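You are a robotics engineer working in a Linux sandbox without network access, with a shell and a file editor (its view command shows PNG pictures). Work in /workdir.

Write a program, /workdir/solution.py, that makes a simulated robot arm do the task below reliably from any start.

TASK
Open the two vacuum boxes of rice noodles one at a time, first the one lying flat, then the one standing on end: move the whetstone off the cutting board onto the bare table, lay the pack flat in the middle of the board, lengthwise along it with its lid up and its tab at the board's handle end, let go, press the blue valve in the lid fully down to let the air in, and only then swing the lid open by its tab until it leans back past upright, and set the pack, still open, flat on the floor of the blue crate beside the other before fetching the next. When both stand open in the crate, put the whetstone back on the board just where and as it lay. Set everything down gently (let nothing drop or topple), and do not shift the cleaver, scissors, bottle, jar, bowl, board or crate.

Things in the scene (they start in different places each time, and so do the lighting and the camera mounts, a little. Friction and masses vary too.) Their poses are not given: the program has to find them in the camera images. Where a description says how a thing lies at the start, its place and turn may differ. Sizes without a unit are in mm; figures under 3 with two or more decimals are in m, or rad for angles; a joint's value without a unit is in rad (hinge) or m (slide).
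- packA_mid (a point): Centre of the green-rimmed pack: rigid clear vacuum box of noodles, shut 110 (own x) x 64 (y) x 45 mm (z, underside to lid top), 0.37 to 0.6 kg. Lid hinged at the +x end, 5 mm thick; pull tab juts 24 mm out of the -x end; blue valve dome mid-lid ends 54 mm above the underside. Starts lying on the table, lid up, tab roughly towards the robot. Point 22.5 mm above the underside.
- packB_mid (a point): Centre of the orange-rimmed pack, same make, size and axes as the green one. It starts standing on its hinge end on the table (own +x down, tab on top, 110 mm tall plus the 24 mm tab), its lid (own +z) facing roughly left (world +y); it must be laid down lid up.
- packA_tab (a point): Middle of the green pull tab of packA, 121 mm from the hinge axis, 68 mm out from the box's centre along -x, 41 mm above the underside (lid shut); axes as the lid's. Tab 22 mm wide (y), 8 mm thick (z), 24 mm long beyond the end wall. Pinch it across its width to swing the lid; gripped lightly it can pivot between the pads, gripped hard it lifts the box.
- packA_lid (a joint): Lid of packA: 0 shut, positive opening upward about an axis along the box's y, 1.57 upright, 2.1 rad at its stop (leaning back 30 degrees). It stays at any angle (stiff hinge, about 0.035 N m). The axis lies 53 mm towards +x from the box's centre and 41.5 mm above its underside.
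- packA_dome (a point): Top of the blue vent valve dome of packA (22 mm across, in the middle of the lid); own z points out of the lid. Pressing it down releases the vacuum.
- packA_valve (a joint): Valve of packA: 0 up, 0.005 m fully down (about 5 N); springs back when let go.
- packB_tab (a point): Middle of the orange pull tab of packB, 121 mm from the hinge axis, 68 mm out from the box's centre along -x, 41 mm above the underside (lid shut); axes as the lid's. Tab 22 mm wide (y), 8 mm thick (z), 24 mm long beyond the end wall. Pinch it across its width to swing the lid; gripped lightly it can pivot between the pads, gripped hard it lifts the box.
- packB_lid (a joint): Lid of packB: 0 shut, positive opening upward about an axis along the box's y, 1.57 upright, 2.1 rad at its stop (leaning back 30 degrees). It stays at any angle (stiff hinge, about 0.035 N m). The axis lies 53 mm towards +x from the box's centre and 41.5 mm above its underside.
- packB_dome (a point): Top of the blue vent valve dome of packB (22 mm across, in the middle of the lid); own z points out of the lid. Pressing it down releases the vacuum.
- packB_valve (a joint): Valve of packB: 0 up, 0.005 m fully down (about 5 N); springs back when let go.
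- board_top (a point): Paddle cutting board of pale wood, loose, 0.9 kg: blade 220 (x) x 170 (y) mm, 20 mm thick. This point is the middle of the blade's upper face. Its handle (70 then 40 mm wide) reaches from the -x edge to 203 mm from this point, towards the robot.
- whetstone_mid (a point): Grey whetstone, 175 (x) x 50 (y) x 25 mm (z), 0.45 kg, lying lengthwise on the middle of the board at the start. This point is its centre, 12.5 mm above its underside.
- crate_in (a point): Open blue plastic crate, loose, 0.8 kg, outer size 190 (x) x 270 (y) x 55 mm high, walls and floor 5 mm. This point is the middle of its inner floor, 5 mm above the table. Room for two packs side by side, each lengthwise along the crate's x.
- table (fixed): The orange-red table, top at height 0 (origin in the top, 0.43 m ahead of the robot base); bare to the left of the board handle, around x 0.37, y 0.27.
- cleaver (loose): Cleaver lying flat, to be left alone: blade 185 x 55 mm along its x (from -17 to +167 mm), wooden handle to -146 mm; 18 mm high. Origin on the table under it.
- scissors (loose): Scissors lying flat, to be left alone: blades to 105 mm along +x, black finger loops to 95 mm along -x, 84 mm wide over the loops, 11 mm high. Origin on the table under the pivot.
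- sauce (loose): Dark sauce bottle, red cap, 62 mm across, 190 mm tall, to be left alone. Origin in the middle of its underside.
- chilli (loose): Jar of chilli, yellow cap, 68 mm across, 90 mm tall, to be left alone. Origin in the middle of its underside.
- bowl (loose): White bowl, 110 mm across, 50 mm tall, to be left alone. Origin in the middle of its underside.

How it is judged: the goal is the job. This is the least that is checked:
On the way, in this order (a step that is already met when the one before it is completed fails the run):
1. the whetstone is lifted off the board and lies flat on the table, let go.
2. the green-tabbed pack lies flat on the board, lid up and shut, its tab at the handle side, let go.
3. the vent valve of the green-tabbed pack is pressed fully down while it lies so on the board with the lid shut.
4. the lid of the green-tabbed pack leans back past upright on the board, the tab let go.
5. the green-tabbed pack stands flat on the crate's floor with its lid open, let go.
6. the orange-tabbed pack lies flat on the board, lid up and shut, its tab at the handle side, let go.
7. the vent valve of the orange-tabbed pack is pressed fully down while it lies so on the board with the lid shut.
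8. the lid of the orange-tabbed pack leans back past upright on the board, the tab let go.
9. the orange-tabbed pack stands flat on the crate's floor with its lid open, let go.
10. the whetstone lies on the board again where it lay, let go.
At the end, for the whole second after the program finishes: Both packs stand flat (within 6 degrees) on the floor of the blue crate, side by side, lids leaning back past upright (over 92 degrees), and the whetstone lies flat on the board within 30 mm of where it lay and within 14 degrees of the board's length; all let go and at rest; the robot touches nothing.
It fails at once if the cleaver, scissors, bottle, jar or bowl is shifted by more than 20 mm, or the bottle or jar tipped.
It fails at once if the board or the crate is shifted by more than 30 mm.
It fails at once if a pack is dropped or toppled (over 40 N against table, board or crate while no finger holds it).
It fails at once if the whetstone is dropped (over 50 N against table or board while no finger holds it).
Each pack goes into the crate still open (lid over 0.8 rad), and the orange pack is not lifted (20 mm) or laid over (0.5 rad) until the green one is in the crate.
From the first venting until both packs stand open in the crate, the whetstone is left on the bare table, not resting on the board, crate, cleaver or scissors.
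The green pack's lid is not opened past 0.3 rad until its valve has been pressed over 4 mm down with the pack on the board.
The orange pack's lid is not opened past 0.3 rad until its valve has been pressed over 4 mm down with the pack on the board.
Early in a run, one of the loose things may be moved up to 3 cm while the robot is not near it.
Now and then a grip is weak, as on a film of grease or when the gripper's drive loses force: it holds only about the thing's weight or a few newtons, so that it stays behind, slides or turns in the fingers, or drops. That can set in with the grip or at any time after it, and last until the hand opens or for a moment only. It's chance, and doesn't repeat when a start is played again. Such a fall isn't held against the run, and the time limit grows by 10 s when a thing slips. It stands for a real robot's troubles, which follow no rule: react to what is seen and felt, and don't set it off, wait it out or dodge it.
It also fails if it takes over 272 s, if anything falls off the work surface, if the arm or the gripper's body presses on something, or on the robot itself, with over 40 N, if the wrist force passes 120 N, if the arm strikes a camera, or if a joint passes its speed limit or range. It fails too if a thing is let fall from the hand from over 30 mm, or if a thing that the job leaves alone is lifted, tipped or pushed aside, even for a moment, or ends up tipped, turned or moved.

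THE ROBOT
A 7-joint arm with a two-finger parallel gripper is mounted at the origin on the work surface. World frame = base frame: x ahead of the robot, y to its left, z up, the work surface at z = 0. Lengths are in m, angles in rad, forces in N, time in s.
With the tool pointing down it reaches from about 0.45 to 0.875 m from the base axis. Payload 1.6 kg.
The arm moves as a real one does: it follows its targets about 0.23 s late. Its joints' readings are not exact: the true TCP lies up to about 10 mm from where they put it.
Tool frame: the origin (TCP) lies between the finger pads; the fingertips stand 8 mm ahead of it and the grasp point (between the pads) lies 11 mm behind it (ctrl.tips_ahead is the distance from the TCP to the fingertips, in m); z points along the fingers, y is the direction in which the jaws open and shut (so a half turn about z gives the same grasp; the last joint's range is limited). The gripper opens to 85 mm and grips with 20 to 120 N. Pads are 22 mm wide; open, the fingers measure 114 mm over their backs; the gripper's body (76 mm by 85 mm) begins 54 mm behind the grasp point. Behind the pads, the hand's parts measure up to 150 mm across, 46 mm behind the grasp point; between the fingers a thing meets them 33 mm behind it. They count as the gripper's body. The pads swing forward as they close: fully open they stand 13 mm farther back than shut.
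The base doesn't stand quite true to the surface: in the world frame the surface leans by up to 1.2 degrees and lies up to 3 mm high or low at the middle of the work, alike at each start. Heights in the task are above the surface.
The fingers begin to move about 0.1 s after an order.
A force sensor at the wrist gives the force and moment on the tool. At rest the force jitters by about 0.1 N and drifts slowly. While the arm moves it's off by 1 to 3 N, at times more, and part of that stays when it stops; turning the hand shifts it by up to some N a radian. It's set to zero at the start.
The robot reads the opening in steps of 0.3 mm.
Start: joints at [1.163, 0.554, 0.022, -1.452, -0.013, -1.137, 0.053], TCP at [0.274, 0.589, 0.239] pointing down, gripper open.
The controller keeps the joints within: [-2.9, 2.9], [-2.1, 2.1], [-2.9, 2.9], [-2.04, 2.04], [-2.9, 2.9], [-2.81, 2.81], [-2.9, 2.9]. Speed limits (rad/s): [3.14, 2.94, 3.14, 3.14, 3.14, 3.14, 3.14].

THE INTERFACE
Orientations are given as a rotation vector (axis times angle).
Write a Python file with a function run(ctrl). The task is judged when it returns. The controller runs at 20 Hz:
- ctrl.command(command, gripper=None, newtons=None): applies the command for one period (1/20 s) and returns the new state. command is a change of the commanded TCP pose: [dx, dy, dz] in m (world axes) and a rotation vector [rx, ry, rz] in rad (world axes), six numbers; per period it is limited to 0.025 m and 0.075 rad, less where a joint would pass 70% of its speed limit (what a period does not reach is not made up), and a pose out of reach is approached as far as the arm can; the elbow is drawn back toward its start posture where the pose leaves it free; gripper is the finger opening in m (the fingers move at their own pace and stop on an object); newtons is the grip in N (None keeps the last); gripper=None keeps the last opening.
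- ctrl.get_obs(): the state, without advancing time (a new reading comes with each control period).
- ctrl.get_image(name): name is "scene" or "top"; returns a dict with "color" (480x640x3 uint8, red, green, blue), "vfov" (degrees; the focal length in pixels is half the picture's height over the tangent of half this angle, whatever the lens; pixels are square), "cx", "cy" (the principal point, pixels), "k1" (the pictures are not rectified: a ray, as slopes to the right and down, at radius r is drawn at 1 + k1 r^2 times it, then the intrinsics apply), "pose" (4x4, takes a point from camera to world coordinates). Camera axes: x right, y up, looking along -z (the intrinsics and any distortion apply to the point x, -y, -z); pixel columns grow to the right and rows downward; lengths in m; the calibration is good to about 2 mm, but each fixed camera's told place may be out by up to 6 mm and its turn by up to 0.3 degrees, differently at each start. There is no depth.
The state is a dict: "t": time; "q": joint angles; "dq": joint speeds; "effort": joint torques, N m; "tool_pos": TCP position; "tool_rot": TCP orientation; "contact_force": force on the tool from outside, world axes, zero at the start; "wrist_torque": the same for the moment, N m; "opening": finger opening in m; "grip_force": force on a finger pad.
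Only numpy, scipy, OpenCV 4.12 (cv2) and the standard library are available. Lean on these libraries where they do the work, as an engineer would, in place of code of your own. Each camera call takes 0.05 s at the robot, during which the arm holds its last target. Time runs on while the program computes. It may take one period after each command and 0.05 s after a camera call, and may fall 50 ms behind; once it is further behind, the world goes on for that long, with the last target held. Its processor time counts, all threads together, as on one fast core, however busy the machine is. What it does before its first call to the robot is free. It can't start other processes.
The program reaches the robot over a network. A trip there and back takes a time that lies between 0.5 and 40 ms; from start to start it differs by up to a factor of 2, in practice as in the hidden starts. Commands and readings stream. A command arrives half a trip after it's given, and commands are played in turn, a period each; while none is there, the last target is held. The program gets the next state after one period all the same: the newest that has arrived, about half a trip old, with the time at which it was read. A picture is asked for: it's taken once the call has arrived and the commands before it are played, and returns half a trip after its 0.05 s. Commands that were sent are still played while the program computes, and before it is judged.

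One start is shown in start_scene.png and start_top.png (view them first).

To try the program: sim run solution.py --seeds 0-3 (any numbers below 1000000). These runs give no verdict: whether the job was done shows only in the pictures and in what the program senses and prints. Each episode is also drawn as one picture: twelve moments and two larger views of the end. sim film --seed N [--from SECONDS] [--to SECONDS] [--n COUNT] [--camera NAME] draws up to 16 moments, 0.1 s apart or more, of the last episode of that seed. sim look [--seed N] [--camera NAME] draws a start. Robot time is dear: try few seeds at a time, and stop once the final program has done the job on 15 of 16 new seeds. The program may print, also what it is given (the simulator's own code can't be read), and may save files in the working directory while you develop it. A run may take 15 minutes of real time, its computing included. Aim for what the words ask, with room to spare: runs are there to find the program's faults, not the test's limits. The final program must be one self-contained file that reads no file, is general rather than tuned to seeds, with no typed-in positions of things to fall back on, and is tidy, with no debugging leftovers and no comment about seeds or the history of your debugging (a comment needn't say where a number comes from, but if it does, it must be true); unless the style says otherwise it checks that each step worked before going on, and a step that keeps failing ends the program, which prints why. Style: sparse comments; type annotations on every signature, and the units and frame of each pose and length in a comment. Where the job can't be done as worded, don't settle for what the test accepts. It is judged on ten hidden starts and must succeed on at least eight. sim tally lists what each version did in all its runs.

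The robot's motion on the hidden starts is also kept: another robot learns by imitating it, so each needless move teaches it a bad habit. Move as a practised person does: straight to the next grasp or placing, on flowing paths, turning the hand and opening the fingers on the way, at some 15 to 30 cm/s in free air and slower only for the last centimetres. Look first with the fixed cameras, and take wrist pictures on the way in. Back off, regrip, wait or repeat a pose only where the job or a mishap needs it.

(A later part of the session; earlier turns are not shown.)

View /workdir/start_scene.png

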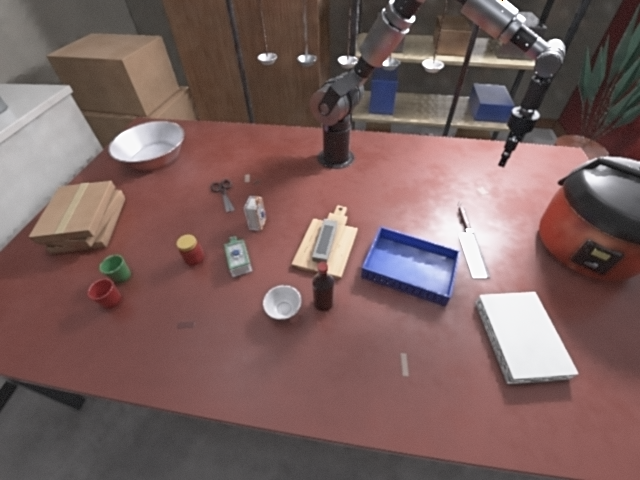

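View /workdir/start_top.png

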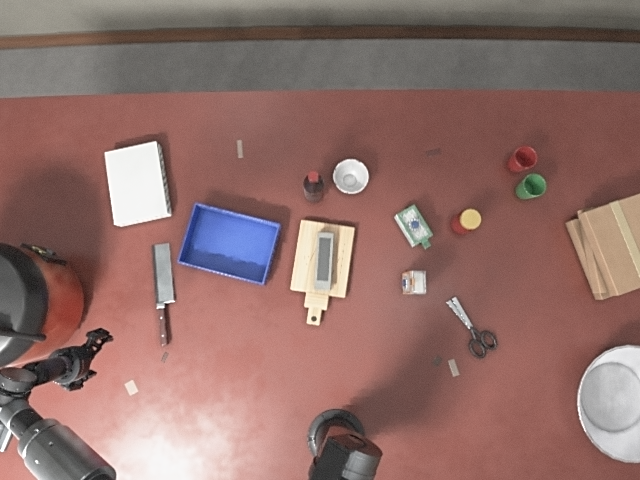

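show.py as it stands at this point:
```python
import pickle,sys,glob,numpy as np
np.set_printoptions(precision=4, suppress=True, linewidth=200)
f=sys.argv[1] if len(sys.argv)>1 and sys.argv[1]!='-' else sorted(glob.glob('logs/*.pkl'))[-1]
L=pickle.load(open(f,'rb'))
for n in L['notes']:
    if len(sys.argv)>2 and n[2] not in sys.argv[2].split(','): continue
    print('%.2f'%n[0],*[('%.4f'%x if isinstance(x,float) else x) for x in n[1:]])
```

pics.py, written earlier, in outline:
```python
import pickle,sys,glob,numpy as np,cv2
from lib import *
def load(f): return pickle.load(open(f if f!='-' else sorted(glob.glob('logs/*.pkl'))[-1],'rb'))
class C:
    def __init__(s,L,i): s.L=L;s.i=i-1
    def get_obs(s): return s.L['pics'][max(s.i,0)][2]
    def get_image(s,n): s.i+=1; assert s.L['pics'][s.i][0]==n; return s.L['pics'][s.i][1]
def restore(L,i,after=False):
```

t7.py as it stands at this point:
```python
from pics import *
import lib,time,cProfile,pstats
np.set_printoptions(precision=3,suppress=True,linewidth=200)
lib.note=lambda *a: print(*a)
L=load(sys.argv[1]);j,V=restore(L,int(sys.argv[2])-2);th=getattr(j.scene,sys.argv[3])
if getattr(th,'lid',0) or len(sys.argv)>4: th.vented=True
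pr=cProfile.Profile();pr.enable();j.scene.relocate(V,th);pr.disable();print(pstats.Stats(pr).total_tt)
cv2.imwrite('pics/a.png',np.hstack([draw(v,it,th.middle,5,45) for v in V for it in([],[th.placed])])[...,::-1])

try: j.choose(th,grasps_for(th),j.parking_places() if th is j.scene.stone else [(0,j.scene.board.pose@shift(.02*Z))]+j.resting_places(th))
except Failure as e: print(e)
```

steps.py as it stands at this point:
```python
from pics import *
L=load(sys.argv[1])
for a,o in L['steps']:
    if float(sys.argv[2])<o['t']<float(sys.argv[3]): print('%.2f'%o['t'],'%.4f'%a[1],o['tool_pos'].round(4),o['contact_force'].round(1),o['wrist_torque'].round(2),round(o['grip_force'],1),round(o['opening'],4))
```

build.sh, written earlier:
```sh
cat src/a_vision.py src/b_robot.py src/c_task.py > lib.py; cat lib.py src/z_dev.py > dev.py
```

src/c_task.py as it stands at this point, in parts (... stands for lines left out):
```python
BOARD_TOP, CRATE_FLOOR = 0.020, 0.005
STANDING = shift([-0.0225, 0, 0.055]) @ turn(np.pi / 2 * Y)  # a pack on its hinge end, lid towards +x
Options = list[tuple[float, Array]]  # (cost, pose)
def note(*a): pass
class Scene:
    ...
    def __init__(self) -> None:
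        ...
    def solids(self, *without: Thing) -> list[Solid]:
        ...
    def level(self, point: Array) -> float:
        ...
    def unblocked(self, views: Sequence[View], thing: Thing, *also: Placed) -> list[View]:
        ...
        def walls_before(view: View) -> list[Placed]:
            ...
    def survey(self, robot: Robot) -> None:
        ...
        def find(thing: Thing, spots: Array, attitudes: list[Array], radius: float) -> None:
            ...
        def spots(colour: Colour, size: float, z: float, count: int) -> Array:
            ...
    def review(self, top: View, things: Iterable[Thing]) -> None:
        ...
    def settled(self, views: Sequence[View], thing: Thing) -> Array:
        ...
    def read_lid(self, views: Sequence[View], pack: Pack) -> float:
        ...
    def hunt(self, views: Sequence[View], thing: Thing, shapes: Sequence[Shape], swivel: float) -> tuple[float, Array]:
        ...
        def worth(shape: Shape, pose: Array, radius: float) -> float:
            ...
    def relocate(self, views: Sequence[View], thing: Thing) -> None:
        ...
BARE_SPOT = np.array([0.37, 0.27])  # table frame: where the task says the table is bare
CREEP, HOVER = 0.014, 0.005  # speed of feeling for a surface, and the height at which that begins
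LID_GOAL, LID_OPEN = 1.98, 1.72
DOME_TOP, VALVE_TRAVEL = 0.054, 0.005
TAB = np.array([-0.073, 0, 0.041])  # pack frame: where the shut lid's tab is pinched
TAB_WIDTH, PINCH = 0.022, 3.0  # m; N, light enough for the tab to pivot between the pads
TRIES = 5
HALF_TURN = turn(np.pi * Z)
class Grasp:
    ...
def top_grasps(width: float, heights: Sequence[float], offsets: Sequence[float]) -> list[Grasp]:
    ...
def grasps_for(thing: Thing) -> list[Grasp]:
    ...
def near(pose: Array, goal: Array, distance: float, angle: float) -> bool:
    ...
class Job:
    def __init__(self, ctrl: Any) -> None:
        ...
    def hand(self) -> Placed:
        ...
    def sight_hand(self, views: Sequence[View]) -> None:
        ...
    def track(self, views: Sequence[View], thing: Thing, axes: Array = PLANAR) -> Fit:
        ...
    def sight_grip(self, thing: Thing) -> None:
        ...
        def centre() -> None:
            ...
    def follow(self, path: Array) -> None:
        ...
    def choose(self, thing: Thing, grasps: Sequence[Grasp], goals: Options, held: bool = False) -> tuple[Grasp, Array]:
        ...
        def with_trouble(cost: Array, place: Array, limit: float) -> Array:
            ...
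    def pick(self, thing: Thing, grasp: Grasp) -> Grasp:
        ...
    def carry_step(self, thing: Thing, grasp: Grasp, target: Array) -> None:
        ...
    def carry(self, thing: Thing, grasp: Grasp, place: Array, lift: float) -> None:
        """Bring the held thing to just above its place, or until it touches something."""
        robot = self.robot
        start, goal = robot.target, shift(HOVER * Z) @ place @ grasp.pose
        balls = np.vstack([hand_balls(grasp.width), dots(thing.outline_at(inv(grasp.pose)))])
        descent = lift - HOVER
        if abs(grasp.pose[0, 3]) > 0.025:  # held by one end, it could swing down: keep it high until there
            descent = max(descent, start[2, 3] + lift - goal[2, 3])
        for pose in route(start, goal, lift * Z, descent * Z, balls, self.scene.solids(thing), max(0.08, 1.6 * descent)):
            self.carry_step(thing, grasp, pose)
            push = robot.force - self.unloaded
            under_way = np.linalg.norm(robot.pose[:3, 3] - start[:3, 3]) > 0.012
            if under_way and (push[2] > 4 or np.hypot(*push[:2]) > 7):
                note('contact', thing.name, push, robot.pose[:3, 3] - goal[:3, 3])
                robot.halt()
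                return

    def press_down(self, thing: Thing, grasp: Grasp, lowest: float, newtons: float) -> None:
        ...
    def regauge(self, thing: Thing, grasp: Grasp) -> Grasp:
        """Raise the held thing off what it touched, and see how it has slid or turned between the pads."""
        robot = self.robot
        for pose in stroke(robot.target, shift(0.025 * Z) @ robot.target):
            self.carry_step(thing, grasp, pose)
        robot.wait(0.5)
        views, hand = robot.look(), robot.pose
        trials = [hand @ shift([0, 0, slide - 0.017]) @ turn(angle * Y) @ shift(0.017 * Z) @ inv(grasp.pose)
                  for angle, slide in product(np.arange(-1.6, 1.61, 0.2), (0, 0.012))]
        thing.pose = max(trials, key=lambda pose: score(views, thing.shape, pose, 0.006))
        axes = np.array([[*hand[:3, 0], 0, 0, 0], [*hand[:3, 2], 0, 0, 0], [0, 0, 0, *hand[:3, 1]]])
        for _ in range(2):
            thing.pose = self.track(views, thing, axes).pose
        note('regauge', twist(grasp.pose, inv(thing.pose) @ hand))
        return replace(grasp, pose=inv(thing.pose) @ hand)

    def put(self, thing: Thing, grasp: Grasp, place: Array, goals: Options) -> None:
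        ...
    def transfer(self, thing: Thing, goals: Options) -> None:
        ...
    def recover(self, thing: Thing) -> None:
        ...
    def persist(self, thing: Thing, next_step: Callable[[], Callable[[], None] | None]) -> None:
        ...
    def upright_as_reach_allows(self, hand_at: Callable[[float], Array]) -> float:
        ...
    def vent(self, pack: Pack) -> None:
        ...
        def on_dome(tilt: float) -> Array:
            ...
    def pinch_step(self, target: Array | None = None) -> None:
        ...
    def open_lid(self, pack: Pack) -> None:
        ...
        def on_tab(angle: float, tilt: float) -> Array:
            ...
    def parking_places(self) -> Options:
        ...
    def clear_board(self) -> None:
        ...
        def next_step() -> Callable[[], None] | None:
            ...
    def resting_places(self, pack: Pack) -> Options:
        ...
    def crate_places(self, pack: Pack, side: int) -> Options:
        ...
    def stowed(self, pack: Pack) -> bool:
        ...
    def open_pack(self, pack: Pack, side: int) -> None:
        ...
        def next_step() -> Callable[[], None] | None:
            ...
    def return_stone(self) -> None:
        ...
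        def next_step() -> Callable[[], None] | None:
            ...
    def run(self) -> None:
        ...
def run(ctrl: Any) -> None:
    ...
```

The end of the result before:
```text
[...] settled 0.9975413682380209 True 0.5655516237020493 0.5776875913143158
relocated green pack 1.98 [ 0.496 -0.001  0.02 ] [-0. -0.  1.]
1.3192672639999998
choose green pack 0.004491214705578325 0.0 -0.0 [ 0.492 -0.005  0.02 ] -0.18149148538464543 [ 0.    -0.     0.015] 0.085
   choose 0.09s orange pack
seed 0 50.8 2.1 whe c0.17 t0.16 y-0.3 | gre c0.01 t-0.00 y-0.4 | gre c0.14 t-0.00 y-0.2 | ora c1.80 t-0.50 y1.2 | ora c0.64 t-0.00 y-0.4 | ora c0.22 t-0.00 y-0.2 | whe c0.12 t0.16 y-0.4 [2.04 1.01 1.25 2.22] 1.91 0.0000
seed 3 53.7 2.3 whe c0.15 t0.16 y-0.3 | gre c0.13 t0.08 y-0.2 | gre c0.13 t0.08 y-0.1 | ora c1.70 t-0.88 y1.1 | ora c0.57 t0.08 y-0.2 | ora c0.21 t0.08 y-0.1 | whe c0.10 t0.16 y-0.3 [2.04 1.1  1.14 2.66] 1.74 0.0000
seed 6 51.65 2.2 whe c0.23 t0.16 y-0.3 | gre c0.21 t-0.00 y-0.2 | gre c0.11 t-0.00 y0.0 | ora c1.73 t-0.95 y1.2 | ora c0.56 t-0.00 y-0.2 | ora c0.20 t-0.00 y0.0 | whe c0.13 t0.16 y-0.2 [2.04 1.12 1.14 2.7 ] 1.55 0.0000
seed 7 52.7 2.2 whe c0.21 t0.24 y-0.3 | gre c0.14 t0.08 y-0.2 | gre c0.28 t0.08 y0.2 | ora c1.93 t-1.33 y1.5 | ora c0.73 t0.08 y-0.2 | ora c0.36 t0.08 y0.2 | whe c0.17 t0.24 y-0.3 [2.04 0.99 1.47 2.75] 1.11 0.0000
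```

```bash
cd /workdir; python3 - <<'E'
s=open('src/c_task.py').read()
s=s.replace("if abs(grasp.pose[0, 3]) > 0.025:  # held","if abs(apply(grasp.pose, PADS)[0]) > 0.03:  # held")
s=s.replace("hand @ shift([0, 0, slide - 0.017]) @ turn(angle * Y) @ shift(0.017 * Z) @ inv","hand @ shift(PADS + slide * Z) @ turn(angle * Y) @ shift(-PADS) @ inv")
s=s.replace("TRIES = 5\n","PADS = -0.017 * Z  # tool frame: between the pads, when they hold a pack or the whetstone\nTRIES = 5\n")
open('src/c_task.py','w').write(s)
E
sh build.sh; sim run inj.py --seeds 7-8
```

```text
seed 7: ran (98.54 s, 6.38 s of it while the program computed)
  peaks (forces smoothed over 0.04 s; joint_speed as a share of its limit): {'wrist_N': 67.1, 'joint_speed': 0.66}
  printed:
    Looking again: the whetstone slipped out of the fingers.
    The green pack touched something on its way.
    Looking again: the green pack slipped out of the fingers.
    Looking again: the green pack slipped out of the fingers.
    Looking again: the orange pack slipped out of the fingers.
    Looking again: the whetstone slipped out of the fingers.
    log /workdir/logs/1799231104_29730.pkl t 97.2167
seed 8: ran (85.65 s, 6.13 s of it while the program computed)
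  peaks (forces smoothed over 0.04 s; joint_speed as a share of its limit): {'wrist_N': 89.79, 'joint_speed': 0.65}
  printed:
    Looking again: the whetstone slipped out of the fingers.
    The green pack touched something on its way.
    Looking again: the green pack slipped out of the fingers.
    Looking again: the green pack slipped out of the fingers.
    Looking again: the orange pack slipped out of the fingers.
    Looking again: the whetstone shifted in the fingers.
    log /workdir/logs/1799231094_29731.pkl t 84.2417
seed 7 drawn, picture: /workdir/pics/film_29_7.png
seed 8 drawn, picture: /workdir/pics/film_29_8.png
2 run
```

```bash
cd /workdir; for p in 29730 29731; do python3 show.py logs/*_$p.pkl inject,hunt,relocated,mishap,contact,touch,levelled,regauge,settled; python3 - logs/*_$p.pkl <<'E'
from pics import *
L=load(sys.argv[1]);print([(round(o['t'],2),o['contact_force'].round().tolist()) for a,o in L['steps'] if np.linalg.norm(o['contact_force'])>35])
E
done
```

View /workdir/pics/film_29_7.png

View /workdir/pics/film_29_8.png

```text
6.88 5 inject wP [0.35, 0.003, 6] [0.4444 0.0756 0.0938]
7.53 5 mishap the whetstone slipped out of the fingers
10.73 9 hunt whetstone [0.   1.57 1.56 1.58 1.49] [1.   1.   1.   1.   0.96]
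10.73 9 settled 0.9974 True 1.5701 1.5846
10.73 9 relocated whetstone 0 [0.4127 0.1272 0.    ] [-0. -0.  1.]
16.57 12 touch whetstone 0.0004
23.00 17 inject gB [0.65, 0.003, 6] [ 0.5248 -0.0847  0.0664]
23.30 17 contact green pack [ 1.2389 -5.8115 13.7856] [ 0.0146 -0.0178  0.0265]
23.60 17 mishap the green pack slipped out of the fingers
26.51 21 hunt green pack [0.   0.87 0.88 0.85 0.88] [1.   0.99 1.   0.99 1.  ]
26.51 21 settled 0.9980 True 0.8924 0.8835
26.51 21 relocated green pack 0.0000 [ 0.4948 -0.0372  0.02  ] [0. 0. 1.]
31.85 24 touch green pack 0.0001
44.37 30 inject gC [0.97, 0.003, 6] [0.569  0.3303 0.0848]
44.97 30 mishap the green pack slipped out of the fingers
48.52 34 hunt green pack [0.   0.44 0.44 0.43 0.14] [1.   1.   1.   1.   0.89]
48.52 34 settled 0.9995 True 0.4450 0.4495
48.52 34 relocated green pack 1.9800 [0.5805 0.323  0.005 ] [-0.  0.  1.]
55.09 37 inject oT [0.5, 0.003, 6] [ 0.4664 -0.1461  0.1103]
55.79 37 mishap the orange pack slipped out of the fingers
59.00 41 hunt orange pack [0.   0.71 0.71 0.71 0.71] [0.97 0.96 0.96 0.96 0.96]
59.00 41 settled 0.9640 True 0.5649 0.7151
59.00 41 relocated orange pack 0.0000 [ 0.466  -0.1252  0.    ] [ 0. -0.  1.]
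68.36 44 touch orange pack -0.0016
81.86 50 touch orange pack 0.0003
86.88 55 inject wB [0.7, 0.003, 6] [0.4306 0.052  0.0685]
87.47 55 mishap the whetstone slipped out of the fingers
90.53 59 hunt whetstone [0.   1.49 1.46 1.43 1.03] [1.   0.99 0.98 0.92 0.9 ]
90.53 59 settled 0.9781 True 1.5167 1.4862
90.53 59 relocated whetstone 0 [0.4645 0.0014 0.02  ] [ 0. -0.  1.]
95.55 62 touch whetstone -0.0001
[(23.35, [3.0, -18.0, 38.0]), (23.4, [4.0, -23.0, 50.0]), (23.45, [-0.0, -27.0, 60.0]), (23.5, [-4.0, -22.0, 60.0]), (23.55, [-5.0, -5.0, 50.0]), (23.6, [-4.0, 5.0, 47.0]), (23.65, [-5.0, 10.0, 43.0]), (44.97, [-9.0, -0.0, 68.0]), (45.02, [-13.0, -3.0, 59.0]), (45.07, [-10.0, 4.0, 47.0]), (87.47, [2.0, 7.0, 62.0]), (87.53, [-5.0, 8.0, 61.0]), (87.58, [-6.0, -14.0, 48.0])]
6.70 5 inject wP [0.35, 0.003, 6] [0.4292 0.1196 0.1045]
7.35 5 mishap the whetstone slipped out of the fingers
10.57 9 hunt whetstone [0.   1.43 1.37 1.38 1.37] [1.   0.97 1.   0.99 0.98]
10.57 9 settled 0.9787 True 1.3793 1.4351
10.57 9 relocated whetstone 0 [0.3994 0.2227 0.    ] [-0.  0.  1.]
15.45 12 inject gB [0.65, 0.003, 6] [ 0.5368 -0.0398  0.0659]
15.85 12 contact green pack [ 3.4552 -6.8243 19.7756] [ 0.0127 -0.0101  0.0247]
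16.20 12 mishap the green pack slipped out of the fingers
19.12 16 hunt green pack [0.   0.82 0.81 0.8  0.72] [1.   1.   0.99 0.99 0.92]
19.12 16 settled 0.9971 True 0.8226 0.8159
19.12 16 relocated green pack 0.0000 [0.5034 0.0114 0.02  ] [0. 0. 1.]
24.58 19 touch green pack 0.0002
37.13 25 inject gC [0.97, 0.003, 6] [0.6062 0.3158 0.0832]
37.73 25 mishap the green pack slipped out of the fingers
41.35 29 hunt green pack [0.   0.53 0.54 0.53 0.37] [1.   1.   1.   1.   0.93]
41.35 29 settled 0.9987 True 0.5273 0.5418
41.35 29 relocated green pack 1.9800 [0.6259 0.3531 0.005 ] [-0.  0.  1.]
47.79 32 inject oT [0.5, 0.003, 6] [ 0.4808 -0.1136  0.1123]
48.49 32 mishap the orange pack slipped out of the fingers
51.61 36 hunt orange pack [0.   0.68 0.69 0.69 0.68] [0.98 0.97 0.97 0.97 0.97]
51.61 36 settled 0.9708 True 0.5552 0.6786
51.61 36 relocated orange pack 0.0000 [ 0.5043 -0.0994  0.    ] [0. 0. 1.]
60.57 39 touch orange pack 0.0000
73.90 45 touch orange pack -0.0001
78.69 50 inject wB [0.7, 0.003, 6] [0.4518 0.0723 0.0837]
79.19 50 touch whetstone 0.0139
79.54 50 levelled 0.0149
79.99 50 mishap the whetstone shifted in the fingers
82.51 54 hunt whetstone [0.   1.39 1.32 1.34 1.35] [1.   1.   0.93 0.93 0.95]
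82.51 54 settled 0.9998 True 1.4021 1.4005
82.51 54 relocated whetstone 0 [0.4702 0.0295 0.02  ] [-0.  0.  1.]
[(15.9, [3.0, -19.0, 46.0]), (15.95, [1.0, -26.0, 82.0]), (16.0, [-1.0, -13.0, 75.0]), (16.05, [-2.0, -16.0, 60.0]), (16.1, [-2.0, -6.0, 52.0]), (16.15, [-3.0, 7.0, 48.0]), (16.2, [-3.0, 16.0, 38.0]), (37.68, [-12.0, 16.0, 47.0]), (37.73, [-18.0, 7.0, 60.0]), (37.78, [-18.0, 2.0, 64.0]), (37.83, [-18.0, 2.0, 59.0]), (37.88, [-11.0, -5.0, 36.0]), (79.14, [-6.0, 18.0, 70.0]), (79.19, [-15.0, 19.0, 93.0]), (79.24, [-15.0, 14.0, 89.0]), (79.29, [-14.0, 15.0, 81.0]), (79.34, [-12.0, 14.0, 59.0]), (79.39, [-10.0, 12.0, 47.0]), (79.44, [-8.0, 12.0, 38.0]), (79.49, [-7.0, 12.0, 33.0])]
```

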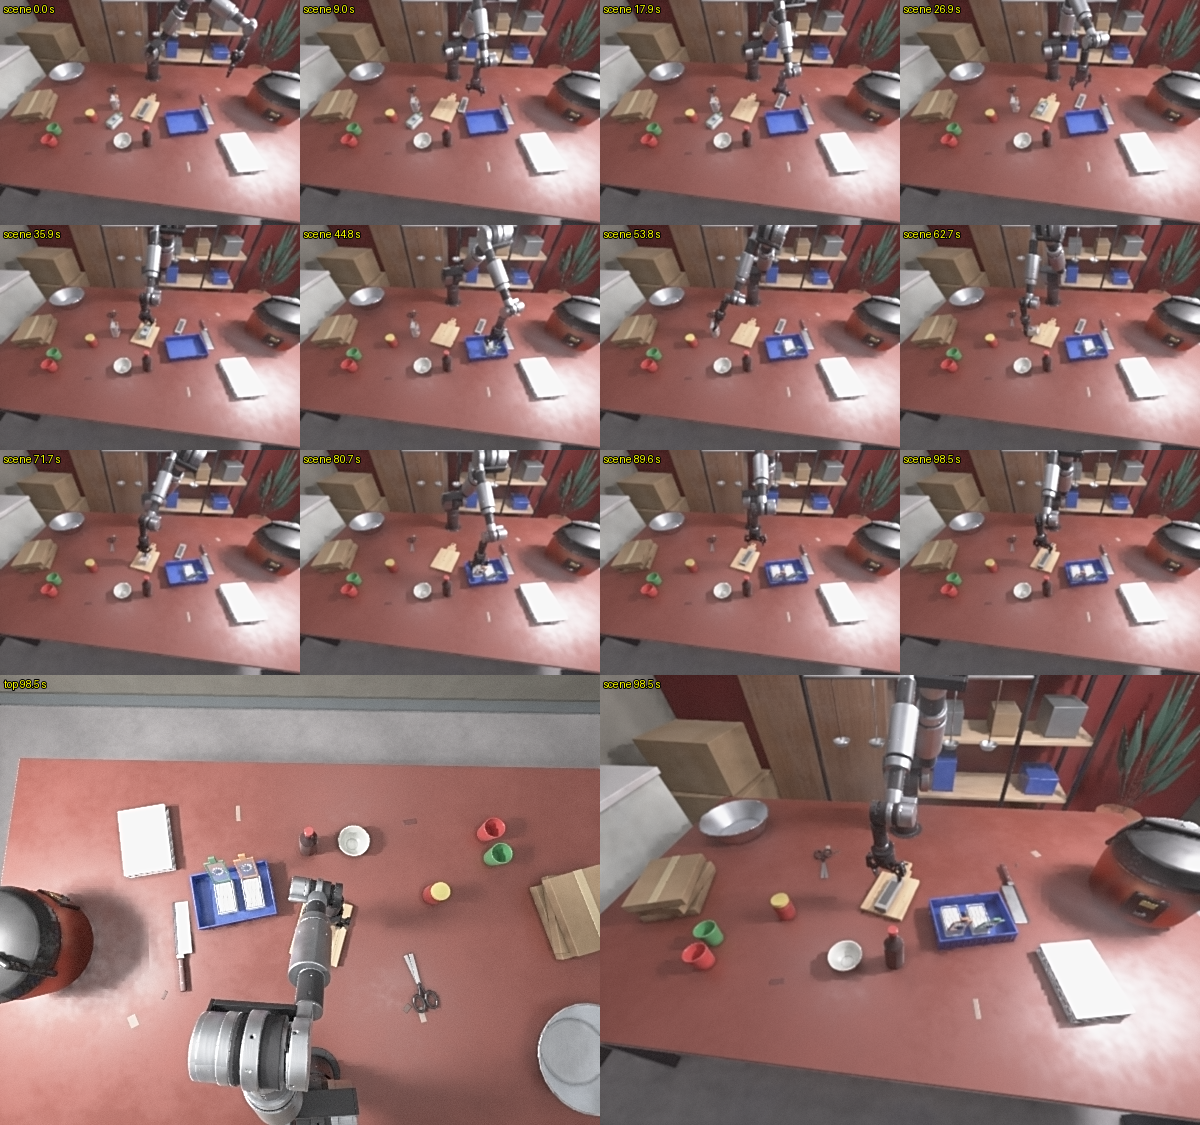

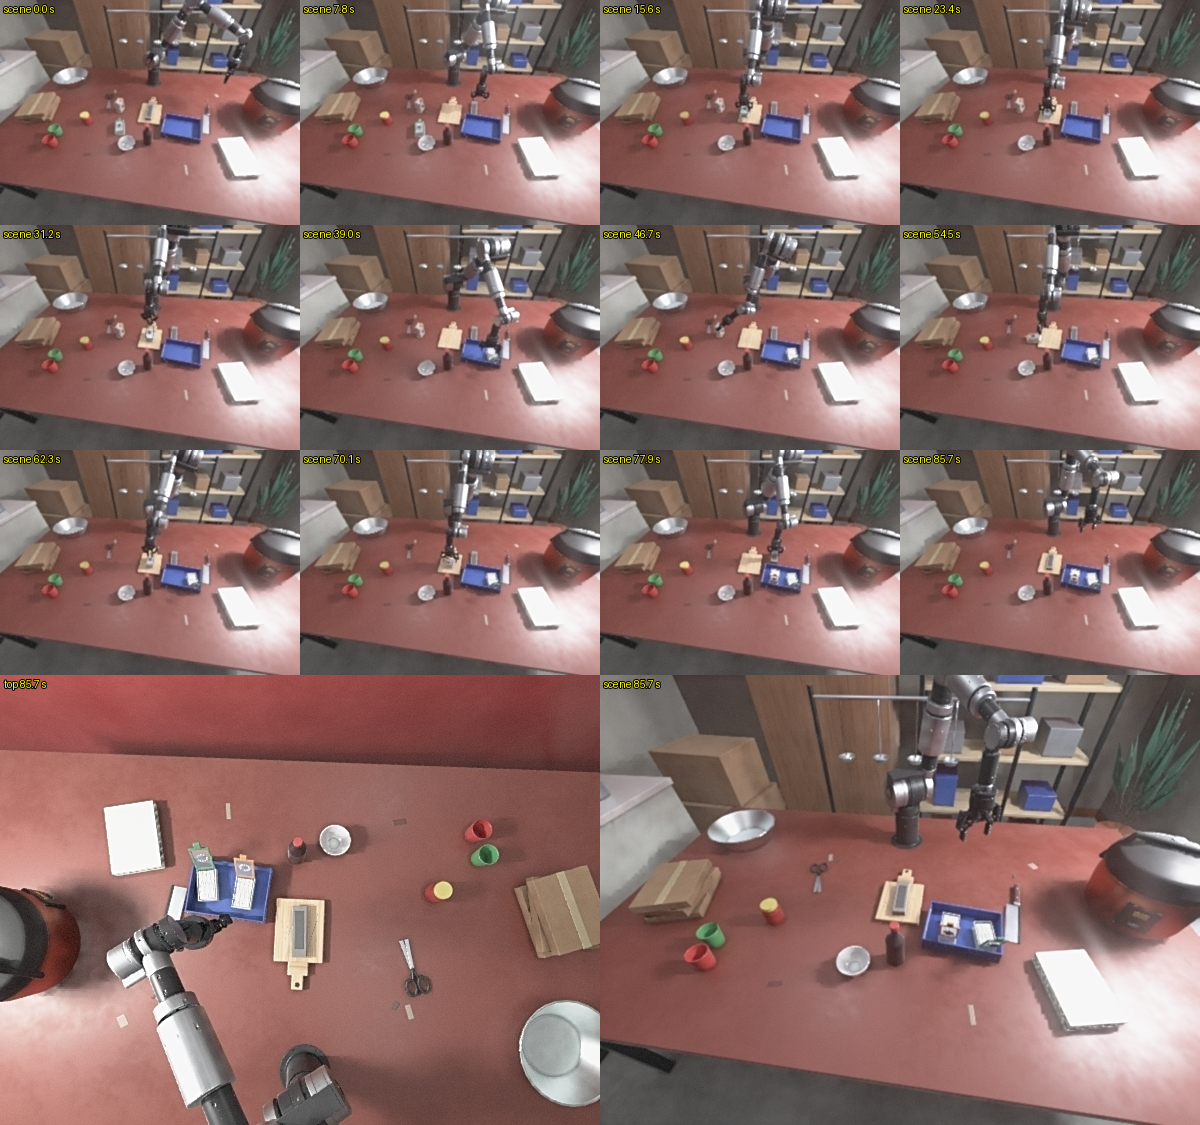

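```bash
cd /workdir; export OMP_NUM_THREADS=1; python3 t7.py logs/*_29730.pkl 41 orange; cp pics/a.png pics/b.png; python3 t7.py logs/*_29731.pkl 36 orange; python3 -c "
import cv2,numpy as np;cv2.imwrite('pics/a.png',np.vstack([cv2.imread('pics/b.png'),cv2.imread('pics/a.png')]))"; python3 steps.py logs/*_29730.pkl 67.9 69
```

View /workdir/pics/a.png

```text
hunt orange pack [0.   0.71 0.71 0.71 0.71] [0.97 0.96 0.96 0.96 0.96]
settled 0.9639862835184515 True 0.5649101883172989 0.7151126861572266
relocated orange pack 0.0 [ 0.466 -0.125  0.   ] [ 0. -0.  1.]
0.8281083719999998
choose orange pack 2.4374184139528676 0.16799999999999998 0.08 [ 0.477 -0.012  0.02 ] -0.24636060794889378 [-0.013 -0.     0.016] 0.085
hunt orange pack [0.   0.68 0.69 0.69 0.68] [0.98 0.97 0.97 0.97 0.97]
settled 0.9708333870937561 True 0.5551745593547821 0.6786403357982635
relocated orange pack 0.0 [ 0.504 -0.099  0.   ] [0. 0. 1.]
0.856707322
choose orange pack 0.6765995867504973 0.048 0.08 [0.472 0.029 0.02 ] -0.023980249758440052 [-0.001 -0.     0.016] 0.085
67.91 0.0440 [ 0.469  -0.0046  0.0391] [-0.1 -0.8 -4.8] [-0.03 -0.   -0.01] 38.4 0.0638
67.96 0.0440 [ 0.4691 -0.0046  0.0383] [-0.1 -0.8 -4.4] [-0.04 -0.03 -0.  ] 38.4 0.0638
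68.01 0.0440 [ 0.4691 -0.0045  0.0375] [-0.4 -0.5 -4.8] [-0.03 -0.03 -0.  ] 38.4 0.0638
68.06 0.0440 [ 0.4691 -0.0045  0.0367] [-0.3 -0.6 -4.3] [-0.04 -0.01 -0.  ] 38.4 0.0638
68.11 0.0440 [ 0.4691 -0.0045  0.0359] [-0.2 -0.8 -4.5] [-0.02 -0.03 -0.01] 38.4 0.0638
68.16 0.0440 [ 0.4691 -0.0045  0.0351] [-0.2 -0.7 -4.6] [-0.03 -0.02 -0.  ] 38.4 0.0638
68.21 0.0440 [ 0.4691 -0.0044  0.0343] [ 0.1 -0.8 -4.7] [-0.03 -0.04 -0.  ] 38.4 0.0638
68.26 0.0440 [ 0.4691 -0.0045  0.0336] [ 0.8 -0.8 -0.2] [ 0.13 -0.06 -0.05] 38.2 0.0638
68.31 0.0440 [ 0.4693 -0.0047  0.033 ] [ 0.5 -1.1  2. ] [ 0.06 -0.03  0.  ] 37.7 0.0638
68.36 0.0440 [ 0.4696 -0.005   0.0325] [ 1.8 -1.3  4.1] [-0.08  0.02  0.05] 37.4 0.0638
68.41 0.0850 [ 0.4699 -0.0052  0.0321] [ 2.9 -2.2  6.7] [-0.17 -0.02  0.09] 37.1 0.0638
68.46 0.0850 [ 0.47   -0.0053  0.032 ] [ 2.8 -1.4  6.8] [-0.08 -0.08  0.07] 37.2 0.0638
68.51 0.0850 [ 0.4697 -0.0053  0.0319] [-1.2 -0.8 -0.5] [-0.04  0.02 -0.01] 0.0 0.0662
68.56 0.0850 [ 0.4695 -0.0052  0.0319] [-0.2 -0.8 -0.2] [-0.04 -0.05 -0.01] 0.0 0.0729
68.61 0.0850 [ 0.4694 -0.0051  0.0319] [-0.3 -0.6 -0.2] [-0.03 -0.05 -0.  ] 0.0 0.0796
68.66 0.0850 [ 0.4692 -0.005   0.0319] [-0.4 -0.8  0.1] [-0.03 -0.04  0.  ] 0.0 0.0846
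68.88 0.0850 [ 0.4692 -0.0046  0.0327] [-0.3 -0.8 -0.1] [-0.04 -0.04 -0.01] 0.0 0.0849
68.92 0.0850 [ 0.4692 -0.0046  0.0329] [ 0.1 -0.8 -0.3] [-0.03 -0.03 -0.  ] 0.0 0.0849
68.97 0.0850 [ 0.4691 -0.0047  0.0331] [-0.1 -0.4 -0.1] [-0.04 -0.05 -0.  ] 0.0 0.0849
```

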